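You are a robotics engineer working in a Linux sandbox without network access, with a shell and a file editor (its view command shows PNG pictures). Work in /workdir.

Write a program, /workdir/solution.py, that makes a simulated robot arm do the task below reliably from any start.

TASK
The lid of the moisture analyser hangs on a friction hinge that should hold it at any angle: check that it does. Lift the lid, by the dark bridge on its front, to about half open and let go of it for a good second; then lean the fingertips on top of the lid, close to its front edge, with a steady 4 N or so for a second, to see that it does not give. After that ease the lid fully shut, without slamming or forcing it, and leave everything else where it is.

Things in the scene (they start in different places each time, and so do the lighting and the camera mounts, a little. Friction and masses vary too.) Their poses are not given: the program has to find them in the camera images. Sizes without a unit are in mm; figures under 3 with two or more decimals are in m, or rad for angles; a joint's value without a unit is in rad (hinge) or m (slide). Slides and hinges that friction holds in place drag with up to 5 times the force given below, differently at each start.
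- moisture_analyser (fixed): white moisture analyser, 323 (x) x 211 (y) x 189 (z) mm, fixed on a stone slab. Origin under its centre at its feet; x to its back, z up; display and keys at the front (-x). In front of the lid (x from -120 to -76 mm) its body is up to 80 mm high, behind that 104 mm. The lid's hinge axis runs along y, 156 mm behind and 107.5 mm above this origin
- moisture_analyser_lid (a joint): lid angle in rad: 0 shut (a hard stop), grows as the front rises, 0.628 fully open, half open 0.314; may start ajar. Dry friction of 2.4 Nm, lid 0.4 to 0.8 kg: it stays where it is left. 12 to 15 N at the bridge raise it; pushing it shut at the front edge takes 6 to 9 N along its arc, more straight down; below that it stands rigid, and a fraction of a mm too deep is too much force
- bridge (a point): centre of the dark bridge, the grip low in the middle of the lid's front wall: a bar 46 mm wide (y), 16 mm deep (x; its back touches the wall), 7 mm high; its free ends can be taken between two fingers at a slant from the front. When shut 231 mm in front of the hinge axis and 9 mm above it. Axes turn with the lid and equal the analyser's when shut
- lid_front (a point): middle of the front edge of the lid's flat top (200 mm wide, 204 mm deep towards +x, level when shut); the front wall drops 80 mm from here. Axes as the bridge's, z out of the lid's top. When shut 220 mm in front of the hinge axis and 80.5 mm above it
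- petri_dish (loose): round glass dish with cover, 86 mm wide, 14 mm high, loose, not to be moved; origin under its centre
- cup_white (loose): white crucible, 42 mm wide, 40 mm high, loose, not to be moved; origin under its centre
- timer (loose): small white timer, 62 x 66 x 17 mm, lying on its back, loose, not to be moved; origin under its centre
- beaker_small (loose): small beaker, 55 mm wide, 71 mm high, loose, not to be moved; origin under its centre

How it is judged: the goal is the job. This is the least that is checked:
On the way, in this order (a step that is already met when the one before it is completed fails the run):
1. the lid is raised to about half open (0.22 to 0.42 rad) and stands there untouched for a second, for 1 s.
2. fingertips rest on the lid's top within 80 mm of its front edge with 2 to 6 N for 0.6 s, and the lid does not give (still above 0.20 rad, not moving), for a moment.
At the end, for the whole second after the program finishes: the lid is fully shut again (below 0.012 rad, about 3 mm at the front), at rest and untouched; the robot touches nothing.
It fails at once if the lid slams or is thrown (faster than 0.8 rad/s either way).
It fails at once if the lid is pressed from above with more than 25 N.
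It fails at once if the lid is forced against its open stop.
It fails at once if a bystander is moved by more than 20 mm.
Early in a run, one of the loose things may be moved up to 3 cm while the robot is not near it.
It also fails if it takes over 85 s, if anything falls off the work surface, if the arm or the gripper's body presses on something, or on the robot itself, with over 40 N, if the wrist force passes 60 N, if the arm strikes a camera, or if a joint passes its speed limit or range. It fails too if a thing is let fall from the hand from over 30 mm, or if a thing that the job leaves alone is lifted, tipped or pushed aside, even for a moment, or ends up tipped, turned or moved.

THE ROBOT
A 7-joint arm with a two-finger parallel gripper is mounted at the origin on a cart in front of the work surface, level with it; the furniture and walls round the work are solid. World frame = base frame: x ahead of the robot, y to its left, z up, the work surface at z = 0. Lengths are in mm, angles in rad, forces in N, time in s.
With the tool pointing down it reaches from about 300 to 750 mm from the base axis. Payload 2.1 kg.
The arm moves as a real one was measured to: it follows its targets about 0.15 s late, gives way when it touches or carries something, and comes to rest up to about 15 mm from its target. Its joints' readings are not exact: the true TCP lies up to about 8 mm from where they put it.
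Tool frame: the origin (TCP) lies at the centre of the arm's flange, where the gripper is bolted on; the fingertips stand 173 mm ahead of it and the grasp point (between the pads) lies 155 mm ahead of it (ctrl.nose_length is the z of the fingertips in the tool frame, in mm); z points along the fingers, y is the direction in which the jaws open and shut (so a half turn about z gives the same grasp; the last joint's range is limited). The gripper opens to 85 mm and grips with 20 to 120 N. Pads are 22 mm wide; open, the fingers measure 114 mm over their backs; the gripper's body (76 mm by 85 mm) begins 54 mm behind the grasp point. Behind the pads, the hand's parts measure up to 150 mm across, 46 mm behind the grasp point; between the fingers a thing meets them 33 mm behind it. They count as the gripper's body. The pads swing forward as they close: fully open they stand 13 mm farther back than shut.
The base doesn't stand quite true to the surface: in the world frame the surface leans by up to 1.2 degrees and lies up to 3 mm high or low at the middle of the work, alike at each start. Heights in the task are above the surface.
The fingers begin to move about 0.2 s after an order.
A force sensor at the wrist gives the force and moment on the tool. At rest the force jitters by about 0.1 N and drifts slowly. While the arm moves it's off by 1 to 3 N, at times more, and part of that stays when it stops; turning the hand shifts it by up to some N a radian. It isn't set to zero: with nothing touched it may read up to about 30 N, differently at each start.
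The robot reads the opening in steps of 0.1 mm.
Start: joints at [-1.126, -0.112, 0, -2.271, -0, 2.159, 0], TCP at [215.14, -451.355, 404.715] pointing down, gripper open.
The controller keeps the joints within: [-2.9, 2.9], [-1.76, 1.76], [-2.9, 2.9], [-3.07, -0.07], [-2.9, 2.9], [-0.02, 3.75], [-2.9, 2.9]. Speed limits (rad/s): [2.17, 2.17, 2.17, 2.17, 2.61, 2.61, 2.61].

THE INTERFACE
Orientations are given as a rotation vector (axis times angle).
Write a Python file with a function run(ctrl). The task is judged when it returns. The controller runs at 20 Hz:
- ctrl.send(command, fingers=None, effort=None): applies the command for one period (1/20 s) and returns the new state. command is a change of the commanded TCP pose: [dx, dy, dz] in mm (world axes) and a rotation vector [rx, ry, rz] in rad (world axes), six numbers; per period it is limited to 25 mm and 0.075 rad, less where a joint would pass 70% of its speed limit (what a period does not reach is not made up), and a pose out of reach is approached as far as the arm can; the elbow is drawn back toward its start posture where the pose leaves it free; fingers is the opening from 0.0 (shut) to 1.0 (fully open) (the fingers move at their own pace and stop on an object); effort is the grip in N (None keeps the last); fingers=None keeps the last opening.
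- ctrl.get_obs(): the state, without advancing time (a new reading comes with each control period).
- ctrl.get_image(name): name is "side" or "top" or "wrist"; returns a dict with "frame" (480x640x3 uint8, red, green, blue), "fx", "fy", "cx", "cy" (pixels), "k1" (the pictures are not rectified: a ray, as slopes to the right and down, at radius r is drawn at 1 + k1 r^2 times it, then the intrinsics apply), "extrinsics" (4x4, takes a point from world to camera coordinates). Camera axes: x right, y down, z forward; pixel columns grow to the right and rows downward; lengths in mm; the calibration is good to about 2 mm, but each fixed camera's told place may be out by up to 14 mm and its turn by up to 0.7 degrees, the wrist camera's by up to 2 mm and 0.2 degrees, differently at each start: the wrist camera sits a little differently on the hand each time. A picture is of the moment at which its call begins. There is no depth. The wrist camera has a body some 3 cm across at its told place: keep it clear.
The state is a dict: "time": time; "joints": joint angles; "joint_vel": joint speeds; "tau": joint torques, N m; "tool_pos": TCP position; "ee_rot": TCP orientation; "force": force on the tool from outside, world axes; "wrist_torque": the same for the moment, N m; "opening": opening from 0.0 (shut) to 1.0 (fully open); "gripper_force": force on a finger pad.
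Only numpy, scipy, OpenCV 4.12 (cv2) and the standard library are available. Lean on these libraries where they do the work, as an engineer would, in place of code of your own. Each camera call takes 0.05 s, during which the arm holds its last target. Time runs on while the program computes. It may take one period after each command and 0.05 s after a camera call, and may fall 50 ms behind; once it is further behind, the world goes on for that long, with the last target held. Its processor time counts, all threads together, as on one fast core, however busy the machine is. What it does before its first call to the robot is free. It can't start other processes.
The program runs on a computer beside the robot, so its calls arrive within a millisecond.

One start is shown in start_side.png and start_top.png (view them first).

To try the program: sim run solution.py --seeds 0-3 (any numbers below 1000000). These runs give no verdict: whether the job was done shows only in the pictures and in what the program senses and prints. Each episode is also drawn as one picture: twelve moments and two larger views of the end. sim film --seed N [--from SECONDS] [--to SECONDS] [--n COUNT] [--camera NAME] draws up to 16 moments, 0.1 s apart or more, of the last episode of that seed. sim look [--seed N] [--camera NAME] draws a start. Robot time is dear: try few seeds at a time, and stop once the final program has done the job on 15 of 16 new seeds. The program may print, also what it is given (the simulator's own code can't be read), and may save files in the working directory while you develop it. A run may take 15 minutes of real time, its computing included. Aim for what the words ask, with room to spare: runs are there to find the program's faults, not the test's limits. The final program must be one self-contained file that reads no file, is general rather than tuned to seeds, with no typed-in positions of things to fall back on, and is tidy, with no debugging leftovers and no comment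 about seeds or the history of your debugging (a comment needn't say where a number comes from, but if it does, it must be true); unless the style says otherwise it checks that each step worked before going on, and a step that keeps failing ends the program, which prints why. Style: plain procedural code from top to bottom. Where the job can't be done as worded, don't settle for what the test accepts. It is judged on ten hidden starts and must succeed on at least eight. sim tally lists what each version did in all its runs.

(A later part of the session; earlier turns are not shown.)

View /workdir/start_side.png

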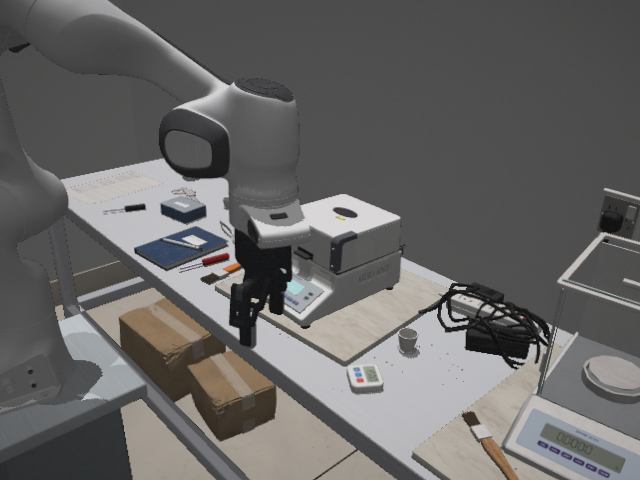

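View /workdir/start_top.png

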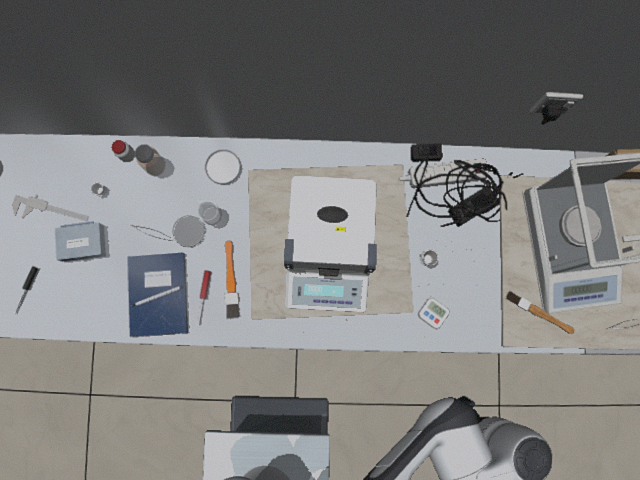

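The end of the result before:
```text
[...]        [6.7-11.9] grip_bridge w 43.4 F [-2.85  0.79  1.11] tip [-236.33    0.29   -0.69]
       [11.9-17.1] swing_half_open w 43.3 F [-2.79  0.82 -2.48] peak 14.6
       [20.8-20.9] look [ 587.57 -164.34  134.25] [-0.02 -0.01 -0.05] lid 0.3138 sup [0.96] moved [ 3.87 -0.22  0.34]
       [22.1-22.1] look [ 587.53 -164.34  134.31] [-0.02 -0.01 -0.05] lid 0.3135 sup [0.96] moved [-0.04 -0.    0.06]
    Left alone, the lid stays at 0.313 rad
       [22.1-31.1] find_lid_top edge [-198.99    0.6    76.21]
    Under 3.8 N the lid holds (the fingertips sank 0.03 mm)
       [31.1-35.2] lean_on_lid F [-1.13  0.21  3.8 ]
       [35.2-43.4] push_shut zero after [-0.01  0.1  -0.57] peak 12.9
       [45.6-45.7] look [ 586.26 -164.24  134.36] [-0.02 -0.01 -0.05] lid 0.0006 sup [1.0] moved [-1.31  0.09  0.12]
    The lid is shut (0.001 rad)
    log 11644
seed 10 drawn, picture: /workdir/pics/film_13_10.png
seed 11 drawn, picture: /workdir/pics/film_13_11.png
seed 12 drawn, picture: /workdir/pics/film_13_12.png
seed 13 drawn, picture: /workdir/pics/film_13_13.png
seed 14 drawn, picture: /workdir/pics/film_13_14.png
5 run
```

```bash
cd /workdir; sim film --seed 11 --from 9 --to 20 --n 12 --camera wrist; cat solution.py; python3 plot.py 14071 9.5 19 25 44
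```

View /workdir/pics/film_13_11.png

View /workdir/m.png

```text
picture: /workdir/pics/part_0_11.png
"""Check the friction hinge of the moisture analyser: lift the lid, let go, lean on it, shut it.

Lengths in mm, angles in rad, forces in N. Poses are 4x4 matrices. The analyser's pose ("hinge")
has its origin in the middle of the hinge axis, x to the back and z up; the lid's frame is the
same one turned about y by the lid angle. The hand's pose is that of the shut fingertips.
"""
import cv2
import numpy as np
from scipy.ndimage import map_coordinates
from scipy.optimize import least_squares
from scipy.spatial.transform import Rotation

DT = 0.05
TRIES = 3

# The analyser, in the lid's frame
BRIDGE = (-231.0, 0.0, 9.0)
BRIDGE_WIDTH = 46.0
LID_TOP = 80.5
OVAL_X, OVAL_RADII = -107.5, (20.0, 36.0)   # the dark window in the lid's top
HINGE_HEIGHT = 130.0                        # above the bench, slab included; a first guess for the cameras
HALF_OPEN = 0.314
SHUT_BELOW = 0.006

# The hand
FULL_WIDTH = 85.0
PAD_EDGE = (-11.0, 0.0, 0.0)                # the edge of the fingertips that meets the sloping lid
GRIP_POINT = (-235.0, 0.0, -0.5)            # here the pads cover the bridge's ends and clear the wall
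GRIP_SLANT = 1.05
LEAN_POINT = (-188.0, 0.0, LID_TOP)
LEAN_FORCE = 4.0
MAX_LIFT_FORCE = 40.0
MAX_PRESS_FORCE = 20.0
UP = np.array([0.0, 0.0, 1.0])


class Failure(Exception):
    """A step did not work; the message says why."""


def pose(position=(0, 0, 0), rotvec=(0, 0, 0)):
    matrix = np.eye(4)
    matrix[:3, :3] = Rotation.from_rotvec(rotvec).as_matrix()
    matrix[:3, 3] = position
    return matrix


def transform(matrix, points):
    return np.asarray(points, float) @ matrix[:3, :3].T + matrix[:3, 3]


def lid_frame(hinge, angle):
    return hinge @ pose(rotvec=(0, angle, 0))


# ---------------------------------------------------------------- vision

def project(image, points):
    camera = transform(image["extrinsics"], points)
    slopes = camera[..., :2] / camera[..., 2:]
    slopes = slopes * (1 + image["k1"] * (slopes ** 2).sum(-1, keepdims=True))
    return slopes * (image["fx"], image["fy"]) + (image["cx"], image["cy"])


def find_lid(image):
    """Rough pose of the analyser: match a drawing of the lid's top to the picture, seen in plan."""
    cell, half = 4.0, 35
    xs, ys = np.arange(300, 1000, cell), np.arange(-550, 550, cell)
    plane = np.stack(np.meshgrid(xs, ys, [HINGE_HEIGHT + LID_TOP], indexing="ij"), -1)[:, :, 0]
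    grey = cv2.cvtColor(image["frame"], cv2.COLOR_RGB2GRAY).astype(np.float32)
    plan = cv2.remap(grey, project(image, plane).astype(np.float32), None, cv2.INTER_LINEAR)
    dx, dy = np.mgrid[-half:half + 1, -half:half + 1] * cell
    best = (-1.0, None)
    for yaw in np.arange(-0.8, 0.81, 0.05):
        x = OVAL_X + dx * np.cos(yaw) + dy * np.sin(yaw)
        y = np.abs(dy * np.cos(yaw) - dx * np.sin(yaw))
        oval = np.hypot((x - OVAL_X) / OVAL_RADII[0], y / OVAL_RADII[1]) < 1
        guards = (x > -228) & (x < -170) & (y > 85) & (y < 104)
        top = (x > -218) & (x < -25) & (y < 96)
        match = cv2.matchTemplate(plan, (~(oval | guards)).astype(np.float32), cv2.TM_CCOEFF_NORMED,
                                  mask=(top | guards).astype(np.float32))
        _, score, _, (col, row) = cv2.minMaxLoc(np.nan_to_num(match, posinf=0, neginf=0))
        if score > best[0]:
            centre = pose((xs[row + half], ys[col + half], HINGE_HEIGHT), (0, 0, yaw))
            best = (score, centre @ pose((-OVAL_X, 0, 0)))
    if best[0] < 0.5:
        raise Failure("the analyser is not to be seen in the picture")
    return best[1]


def edge_model():
    """Points on the analyser's clear edges: position, direction along the edge, direction to its
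    bright side, and whether the point turns with the lid."""
    rows = []

    def line(start, end, bright, count, on_lid):
        start, end = np.array(start, float), np.array(end, float)
        along = (end - start) / np.linalg.norm(end - start)
        for share in (np.arange(count) + 0.5) / count:
            rows.append([*(start + share * (end - start)), *along, *bright, on_lid])

    def panel(x, y):
        return x, y, -55.8 + 0.463 * (x + 282.6)

    def panel_box(x0, x1, y0, y1, inwards, across, along, inset):
        up = np.array([0.905, 0, 0.425]) * inwards
        line(panel(x0, y0 + inset), panel(x0, y1 - inset), up, across, 0)
        line(panel(x1, y0 + inset), panel(x1, y1 - inset), -up, across, 0)
        line(panel(x0 + inset, y0), panel(x1 - inset, y0), (0, inwards, 0), along, 0)
        line(panel(x0 + inset, y1), panel(x1 - inset, y1), (0, -inwards, 0), along, 0)

    panel_box(-282.6, -257.3, -40.8, 56.9, 1, 14, 7, 2)                     # display
    for y in np.linspace(-56.5, 23.3, 5):                                   # row of keys
        panel_box(-298.9, -292.7, y - 8.7, y + 8.7, -1, 3, 1, 2.5)
    for x in (-274.8, -263.0):                                              # two side keys
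        panel_box(x - 2.8, x + 2.8, -73.8, -62.0, -1, 3, 2, 1.5)
    panel_box(-285.8, -263.9, 64.8, 72.0, -1, 2, 5, 1.5)                    # switch
    line((-223.3, -24, 18), (-223.3, 24, 18), (0, 0, 1), 16, 1)             # plate behind the bridge
    for s in (-1, 1):
        line((-223.3, 25.9 * s, 10), (-223.3, 25.9 * s, 17), (0, s, 0), 4, 1)
        line((-221, 84.8 * s, 12), (-221, 84.8 * s, 62), (0, -s, 0), 12, 1)             # corner guards
        line((-227.7, 104.6 * s, 12), (-227.7, 104.6 * s, 62), (0, s, 0), 12, 1)
        line((-227.7, 89 * s, 6.5), (-227.7, 102 * s, 6.5), (0, 0, -1), 5, 1)
        line((-208, 85.2 * s, 81), (-173, 85.2 * s, 81), (0, -s, 0), 7, 1)
        line((-170.2, 87 * s, 81), (-170.2, 97 * s, 81), (1, 0, 0), 4, 1)
    for turn in np.linspace(0, 2 * np.pi, 28, endpoint=False):
        c, s = np.cos(turn), np.sin(turn)
        along = np.array([-OVAL_RADII[0] * s, OVAL_RADII[1] * c, 0])
        along /= np.linalg.norm(along)
        rows.append([OVAL_X + OVAL_RADII[0] * c, OVAL_RADII[1] * s, LID_TOP, *along, along[1], -along[0], 0, 1])
    rows = np.array(rows)
    return rows[:, 0:3], rows[:, 3:6], rows[:, 6:9], rows[:, 9:] > 0


EDGE_POINTS, EDGE_ALONG, EDGE_BRIGHT, EDGE_ON_LID = edge_model()


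def place_model(hinge, angle, points):
    return np.where(EDGE_ON_LID, transform(lid_frame(hinge, angle), points), transform(hinge, points))


def project_edges(image, hinge, angle):
    """Pixels of the edge points, their normals towards the bright side, and which are in clear view."""
    pixels, along, bright = (project(image, place_model(hinge, angle, EDGE_POINTS + step))
                             for step in (0, EDGE_ALONG, EDGE_BRIGHT))
    along, bright = along - pixels, bright - pixels
    scale = np.linalg.norm(along, axis=1, keepdims=True)
    normals = along[:, ::-1] * (1, -1) / scale
    side = (normals * bright).sum(1, keepdims=True)
    col, row = pixels.T
    inside = (col > 8) & (col < 632) & (row > 8) & (row < 460)
    behind_fingers = (row > 315) & ((col < 185) | (col > 405))
    grazing = np.abs(side / scale)[:, 0] < 0.25
    return pixels, normals * np.sign(side), inside & ~behind_fingers & ~grazing


def edge_image(image):
    """Logarithm of the blue channel: shadows scale it evenly and the display stands out."""
    return cv2.GaussianBlur(np.log(image["frame"][..., 2].astype(np.float32) + 15), (0, 0), 0.8)


def search_pose(image, hinge, angles):
    """Try lid angles, turns and distances of the analyser, each with every shift across the picture,
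    and return the pose whose edges agree best with the picture's."""
    reach, shrink = 20, 4
    small = cv2.resize(edge_image(image), None, fx=1 / shrink, fy=1 / shrink, interpolation=cv2.INTER_AREA)
    slope = np.dstack(np.gradient(small)[::-1])
    slope /= np.linalg.norm(slope, axis=2, keepdims=True) + 0.05
    slope = np.pad(slope, ((reach, reach), (reach, reach), (0, 0)))
    windows = np.lib.stride_tricks.sliding_window_view(slope, (2 * reach + 1,) * 2, (0, 1))
    camera = np.linalg.inv(image["extrinsics"])
    pivot = pose((-220, 0, 0))
    best = (-np.inf,)
    for yaw in np.linspace(-0.08, 0.08, 5):
        for depth in (-24, -12, 0, 12, 24):
            trial = pose(depth * camera[:3, 2]) @ hinge @ pivot @ pose(rotvec=(0, 0, yaw)) @ np.linalg.inv(pivot)
            for lid in angles:
                pixels, normals, seen = project_edges(image, trial, lid)
                col, row = (pixels[seen] // shrink).astype(int).T
                score = np.einsum("nc,ncij->ij", normals[seen].astype(np.float32), windows[row, col])
                if score.max() > best[0]:
                    best = (score.max(), trial, lid, np.unravel_index(score.argmax(), score.shape))
    _, trial, lid, (row, col) = best
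    distance = transform(image["extrinsics"] @ trial @ pivot, (0, 0, 0))[2]
    shift = np.array([col - reach, row - reach, 0]) * shrink * distance / image["fx"]
    return pose(camera[:3, :3] @ shift) @ trial, lid


def fit_pose(image, hinge, angle):
    """Refine the analyser's pose and the lid angle on the edges in a wrist picture. Also returns the
    share of the model's edges that the picture bears out, on the lid or the body, whichever is less."""
    picture = edge_image(image)
    for reach in (12, 8, 5, 3, 3):
        pixels, normals, seen = project_edges(image, hinge, angle)
        offsets = np.arange(-reach, reach + 0.1, 0.25)
        samples = pixels[:, None] + offsets[:, None] * normals[:, None]
        profile = map_coordinates(picture, [samples[..., 1], samples[..., 0]], order=1, mode="nearest")
        rise = profile[:, 6:] - profile[:, :-6]
        peak = (np.minimum(rise, 0.12) * (1 - 0.3 * np.abs(offsets[3:-3]) / reach) + 0.1 * rise).argmax(1)
        weight = np.maximum(rise, 0) ** 3 * (np.abs(np.arange(rise.shape[1]) - peak[:, None]) <= 8)
        found = seen & (rise.max(1) > 0.04)
        edges = pixels + normals * (weight @ offsets[3:-3] / (weight.sum(1) + 1e-12))[:, None]

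        def misfit(x):
            moved = hinge @ pose(x[:3], x[3:6])
            gap = project(image, place_model(moved, x[6], EDGE_POINTS)) - edges
            return np.r_[(gap * normals).sum(1) * found, moved[2, :2] / 0.02]

        fit = least_squares(misfit, [0, 0, 0, 0, 0, 0, angle], loss="cauchy", f_scale=reach / 6,
                            x_scale=[1, 1, 1] + [0.005] * 4, max_nfev=12)
        hinge, angle = hinge @ pose(fit.x[:3], fit.x[3:6]), fit.x[6]
    good = found & (np.abs(fit.fun[:-2]) < 1.2)
    on_lid = EDGE_ON_LID[:, 0]
    return hinge, angle, min(good[part].sum() / max(seen[part].sum(), 20) for part in (on_lid, ~on_lid))


# ---------------------------------------------------------------- motion

def hand_pose(ctrl):
    obs = ctrl.get_obs()
    return pose(obs["tool_pos"], obs["ee_rot"]) @ pose((0, 0, ctrl.nose_length))


def hand_at(frame, point, slant, back=0.0):
    """Fingertips `back` short of a point in a frame, pointing along its x and `slant` downwards."""
    return frame @ pose(point, (0, slant - np.pi / 2, 0)) @ pose((0, 0, back), (np.pi, 0, 0))


def difference(start, end):
    turn = Rotation.from_matrix(end[:3, :3] @ start[:3, :3].T).as_rotvec()
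    return end[:3, 3] - start[:3, 3], turn


def bearing(hinge, point):
    """Angle of a point about the hinge axis, growing as the lid opens."""
    x, _, z = transform(np.linalg.inv(hinge), point)
    return np.arctan2(z, -x)


def step(ctrl, shift=(0, 0, 0), turn=(0, 0, 0)):
    """For one period, shift the fingertips' target and turn the hand about them; returns the force."""
    nose = hand_pose(ctrl)[:3, 2] * ctrl.nose_length
    return ctrl.send(np.r_[shift + nose - Rotation.from_rotvec(turn).apply(nose), turn])["force"]


def wait(ctrl, seconds):
    """Stand still; returns the mean force over the second half of the time."""
    forces = [step(ctrl) for _ in range(round(seconds / DT))]
    return np.mean(forces[len(forces) // 2:], axis=0)


def set_fingers(ctrl, width, seconds, effort=None):
    ctrl.send(np.zeros(6), fingers=width / FULL_WIDTH, effort=effort)
    wait(ctrl, seconds)


def move(ctrl, goal, speed=200.0, tolerance=4.0, guard=20.0):
    """Move in a straight line, then work off the error the arm comes to rest with."""
    start_force = ctrl.get_obs()["force"]

    def guarded_step(shift, turn):
        if np.linalg.norm(step(ctrl, shift, turn) - start_force) > guard:
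            raise Failure("the hand ran into something")

    shift, turn = difference(hand_pose(ctrl), goal)
    seconds = 0.4 + max(np.linalg.norm(shift) / speed, np.linalg.norm(turn) / 0.5)
    for share in np.diff(1 - np.cos(np.linspace(0, np.pi, round(seconds / DT) + 1))) / 2:
        guarded_step(share * shift, share * turn)
    wait(ctrl, 0.3)
    for _ in range(50):
        shift, turn = difference(hand_pose(ctrl), goal)
        if np.linalg.norm(shift) < tolerance and np.linalg.norm(turn) < 0.03:
            break
        guarded_step(0.15 * shift, 0.1 * turn)
    if np.linalg.norm(shift) > tolerance + 3:
        raise Failure(f"the hand stays {np.linalg.norm(shift):.0f} mm from its goal")
    wait(ctrl, 0.2)


def back_off(ctrl, distance, speed=50.0):
    """Draw the hand back along its fingers."""
    shift = -distance * hand_pose(ctrl)[:3, 2]
    count = round(distance / speed / DT)
    for _ in range(count):
        step(ctrl, shift / count)
    wait(ctrl, 0.3)


# ---------------------------------------------------------------- the steps of the job

def look(ctrl, hinge, angle):
    """Measure the analyser's pose and the lid angle with the wrist camera, starting from a guess."""
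    for attempt in range(TRIES):
        image = ctrl.get_image("wrist")
        fits = [fit_pose(image, hinge, angle)]
        if fits[0][2] < 0.75:
            angles = np.arange(0, 0.45 if attempt else angle + 0.12, 0.025)
            fits.append(fit_pose(image, *search_pose(image, hinge, angles)))
        best = max(fits, key=lambda fit: fit[2])
        if best[2] > 0.5:
            return best[:2]
        back_off(ctrl, 15)
    raise Failure("the wrist picture does not match the analyser")


def survey(ctrl, hinge, angle, distance):
    """Open the hand and look at the analyser from in front of and above the bridge."""
    set_fingers(ctrl, FULL_WIDTH, DT)
    move(ctrl, hand_at(lid_frame(hinge, angle), BRIDGE, 1.2 - angle, distance))
    return look(ctrl, hinge, angle)


def grip_bridge(ctrl, hinge, angle):
    """Take the bridge by its ends; returns the force reading from just before the fingers closed."""
    lid = lid_frame(hinge, angle)
    set_fingers(ctrl, BRIDGE_WIDTH + 20, 0.3)
    move(ctrl, hand_at(lid, GRIP_POINT, GRIP_SLANT, 16), speed=60, tolerance=1.5, guard=12)
    # The joint readings err differently in each posture, so place the bridge once more from close by.
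    drift = transform(lid_frame(*look(ctrl, hinge, angle)), BRIDGE) - transform(lid, BRIDGE)
    if np.linalg.norm(drift) > 10:
        raise Failure("the bridge is not where it was seen before")
    lid = pose(drift) @ lid
    move(ctrl, hand_at(lid, GRIP_POINT, GRIP_SLANT), speed=30, tolerance=0.8, guard=10)
    zero = wait(ctrl, 0.3)
    set_fingers(ctrl, 0, 0.9, effort=60)
    check_grip(ctrl)
    return zero


def check_grip(ctrl):
    width = ctrl.get_obs()["opening"] * FULL_WIDTH
    if abs(width - BRIDGE_WIDTH) > 8:
        raise Failure(f"the fingers do not hold the bridge (they stand {width:.0f} mm apart)")


def swing_half_open(ctrl, hinge, angle, zero):
    """Lead the gripped bridge along its arc, yielding across it, then take the strain off."""
    axis = hinge[:3, 1]
    offset = bearing(hinge, hand_pose(ctrl)[:3, 3]) - angle
    force = np.zeros(3)
    for count in range(200):
        tips = hand_pose(ctrl)[:3, 3]
        left = HALF_OPEN - (bearing(hinge, tips) - offset)
        if left < 0:
            break
        check_grip(ctrl)
        if np.linalg.norm(force) > MAX_LIFT_FORCE:
            raise Failure("the lid is too hard to lift")
        turn = min(0.1, 0.01 * (count + 1), 0.03 + left) * DT
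        arc = np.cross(axis, tips - hinge[:3, 3])
        across = force - arc * (force @ arc) / (arc @ arc)
        force = step(ctrl, arc * turn + 0.03 * across, axis * turn) - zero
    for _ in range(25):
        force = step(ctrl, 0.08 * force) - zero


def raise_lid(ctrl, hinge, angle):
    """Lift the lid by the bridge until the camera sees it half open, with the hand clear of it."""
    for _ in range(TRIES):
        move(ctrl, hand_at(lid_frame(hinge, angle), GRIP_POINT, GRIP_SLANT, 60), tolerance=2)
        hinge, angle = look(ctrl, hinge, angle)
        try:
            zero = grip_bridge(ctrl, hinge, angle)
            swing_half_open(ctrl, hinge, angle, zero)
            angle = HALF_OPEN
        except Failure as trouble:
            print(f"Lifting the lid: {trouble}")
        set_fingers(ctrl, FULL_WIDTH, 0.7)
        back_off(ctrl, 40)
        hinge, angle = survey(ctrl, hinge, angle, 120)
        if abs(angle - HALF_OPEN) < 0.06:
            return hinge, angle
    raise Failure(f"the lid could not be set half open (it stands at {angle:.3f} rad)")


def check_lid_stays(ctrl, hinge, angle):
    wait(ctrl, 1.2)
    _, later = look(ctrl, hinge, angle)
    if abs(later - angle) > 0.01:
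        raise Failure(f"the hinge does not hold: left alone, the lid went from {angle:.3f} to {later:.3f} rad")
    print(f"Left alone, the lid stays at {later:.3f} rad")


def find_lid_top(ctrl, hinge, angle):
    """Feel for the lid's top with the shut fingertips and stop just clear of it; returns the force
    reading there."""
    lid = lid_frame(hinge, angle)
    set_fingers(ctrl, 0, DT, effort=20)
    move(ctrl, hand_at(lid, LEAN_POINT, np.pi / 2 - angle, 45))
    move(ctrl, hand_at(lid, LEAN_POINT, np.pi / 2 - angle, 18), speed=60, tolerance=2)
    zero = wait(ctrl, 0.4)
    for _ in range(110):
        if (step(ctrl, -8 * DT * UP) - zero) @ UP > 2.0:
            break
    else:
        raise Failure("the fingertips do not find the lid's top")
    contact_height = hand_pose(ctrl)[2, 3]
    for _ in range(60):
        step(ctrl, 10 * DT * UP)
        if hand_pose(ctrl)[2, 3] > contact_height + 1.0:
            return wait(ctrl, 0.7)
    raise Failure("the fingertips do not come off the lid's top")


def lean_on_lid(ctrl, zero):
    """Build up the leaning force, hold it steady and check that the lid does not sink under it."""
    force, steady = 0.0, []
    for _ in range(240):
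        push = np.clip(0.08 * (LEAN_FORCE - force), -0.25, 0.25)
        force = np.linalg.norm(step(ctrl, -push * UP) - zero)
        height = hand_pose(ctrl)[2, 3]
        steady = steady + [(force, height)] if abs(force - LEAN_FORCE) < 0.6 else []
        if len(steady) * DT >= 1.4:
            forces, heights = np.transpose(steady)
            sag = heights[:4].mean() - heights[-4:].mean()
            if sag > 1.0:
                raise Failure(f"the hinge does not hold: the lid gave {sag:.1f} mm under the fingertips")
            print(f"Under {forces.mean():.1f} N the lid holds (the fingertips sank {sag:.2f} mm)")
            return
    raise Failure("the leaning force does not become steady")


def push_shut(ctrl, hinge, angle, zero, margin):
    """Push the lid down its arc, slowly at the end, until the force tops the hinge's drag by `margin`."""
    axis = hinge[:3, 1]
    offset = bearing(hinge, transform(hand_pose(ctrl), PAD_EDGE)) - angle
    forces, drags = [], []
    for count in range(300):
        edge = transform(hand_pose(ctrl), PAD_EDGE)
        now = bearing(hinge, edge) - offset
        turn = min(0.08, 0.01 * (count + 1), 0.02 + max(0.0, now - 0.025)) * DT
        force = ctrl.get_obs()["force"] - zero
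        forces.append(np.linalg.norm(force))
        if 0.03 < now < angle - 0.02:
            drags.append(forces[-1])
        drag = np.median(drags[-20:]) if drags else 10.0
        if forces[-1] > MAX_PRESS_FORCE or (now < 0.03 and min(forces[-3:]) > drag + margin):
            break
        along_top = lid_frame(hinge, now)[:3, 0]
        step(ctrl, -turn * np.cross(axis, edge - hinge[:3, 3]) + 0.03 * (force @ along_top) * along_top)
    back_off(ctrl, 50)


def shut_lid(ctrl, hinge, angle, zero):
    """Starting with the fingertips on the lid, ease it shut until the camera sees it so."""
    for attempt in range(TRIES):
        if attempt:
            zero = find_lid_top(ctrl, hinge, angle)
        push_shut(ctrl, hinge, angle, zero, margin=3.0 + 2.0 * attempt)
        hinge, angle = survey(ctrl, hinge, 0.0, 140)
        if angle < SHUT_BELOW:
            print(f"The lid is shut ({angle:.3f} rad)")
            return
    raise Failure(f"the lid does not shut (it stands at {angle:.3f} rad)")


def run(ctrl):
    try:
        hinge = find_lid(ctrl.get_image("top"))
        hinge, angle = survey(ctrl, hinge, 0.0, 200)
        hinge, angle = raise_lid(ctrl, hinge, angle)
        check_lid_stays(ctrl, hinge, angle)
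        zero = find_lid_top(ctrl, hinge, angle)
        lean_on_lid(ctrl, zero)
        shut_lid(ctrl, hinge, angle, zero)
    except Failure as trouble:
        print(f"Stopped: {trouble}")
        back_off(ctrl, 40)
[-1.13 -0.58 -0.03 -2.67 -0.97  1.88 -0.  ] [-0.21  0.29  0.4  -1.61  0.16  3.12  1.01]
```

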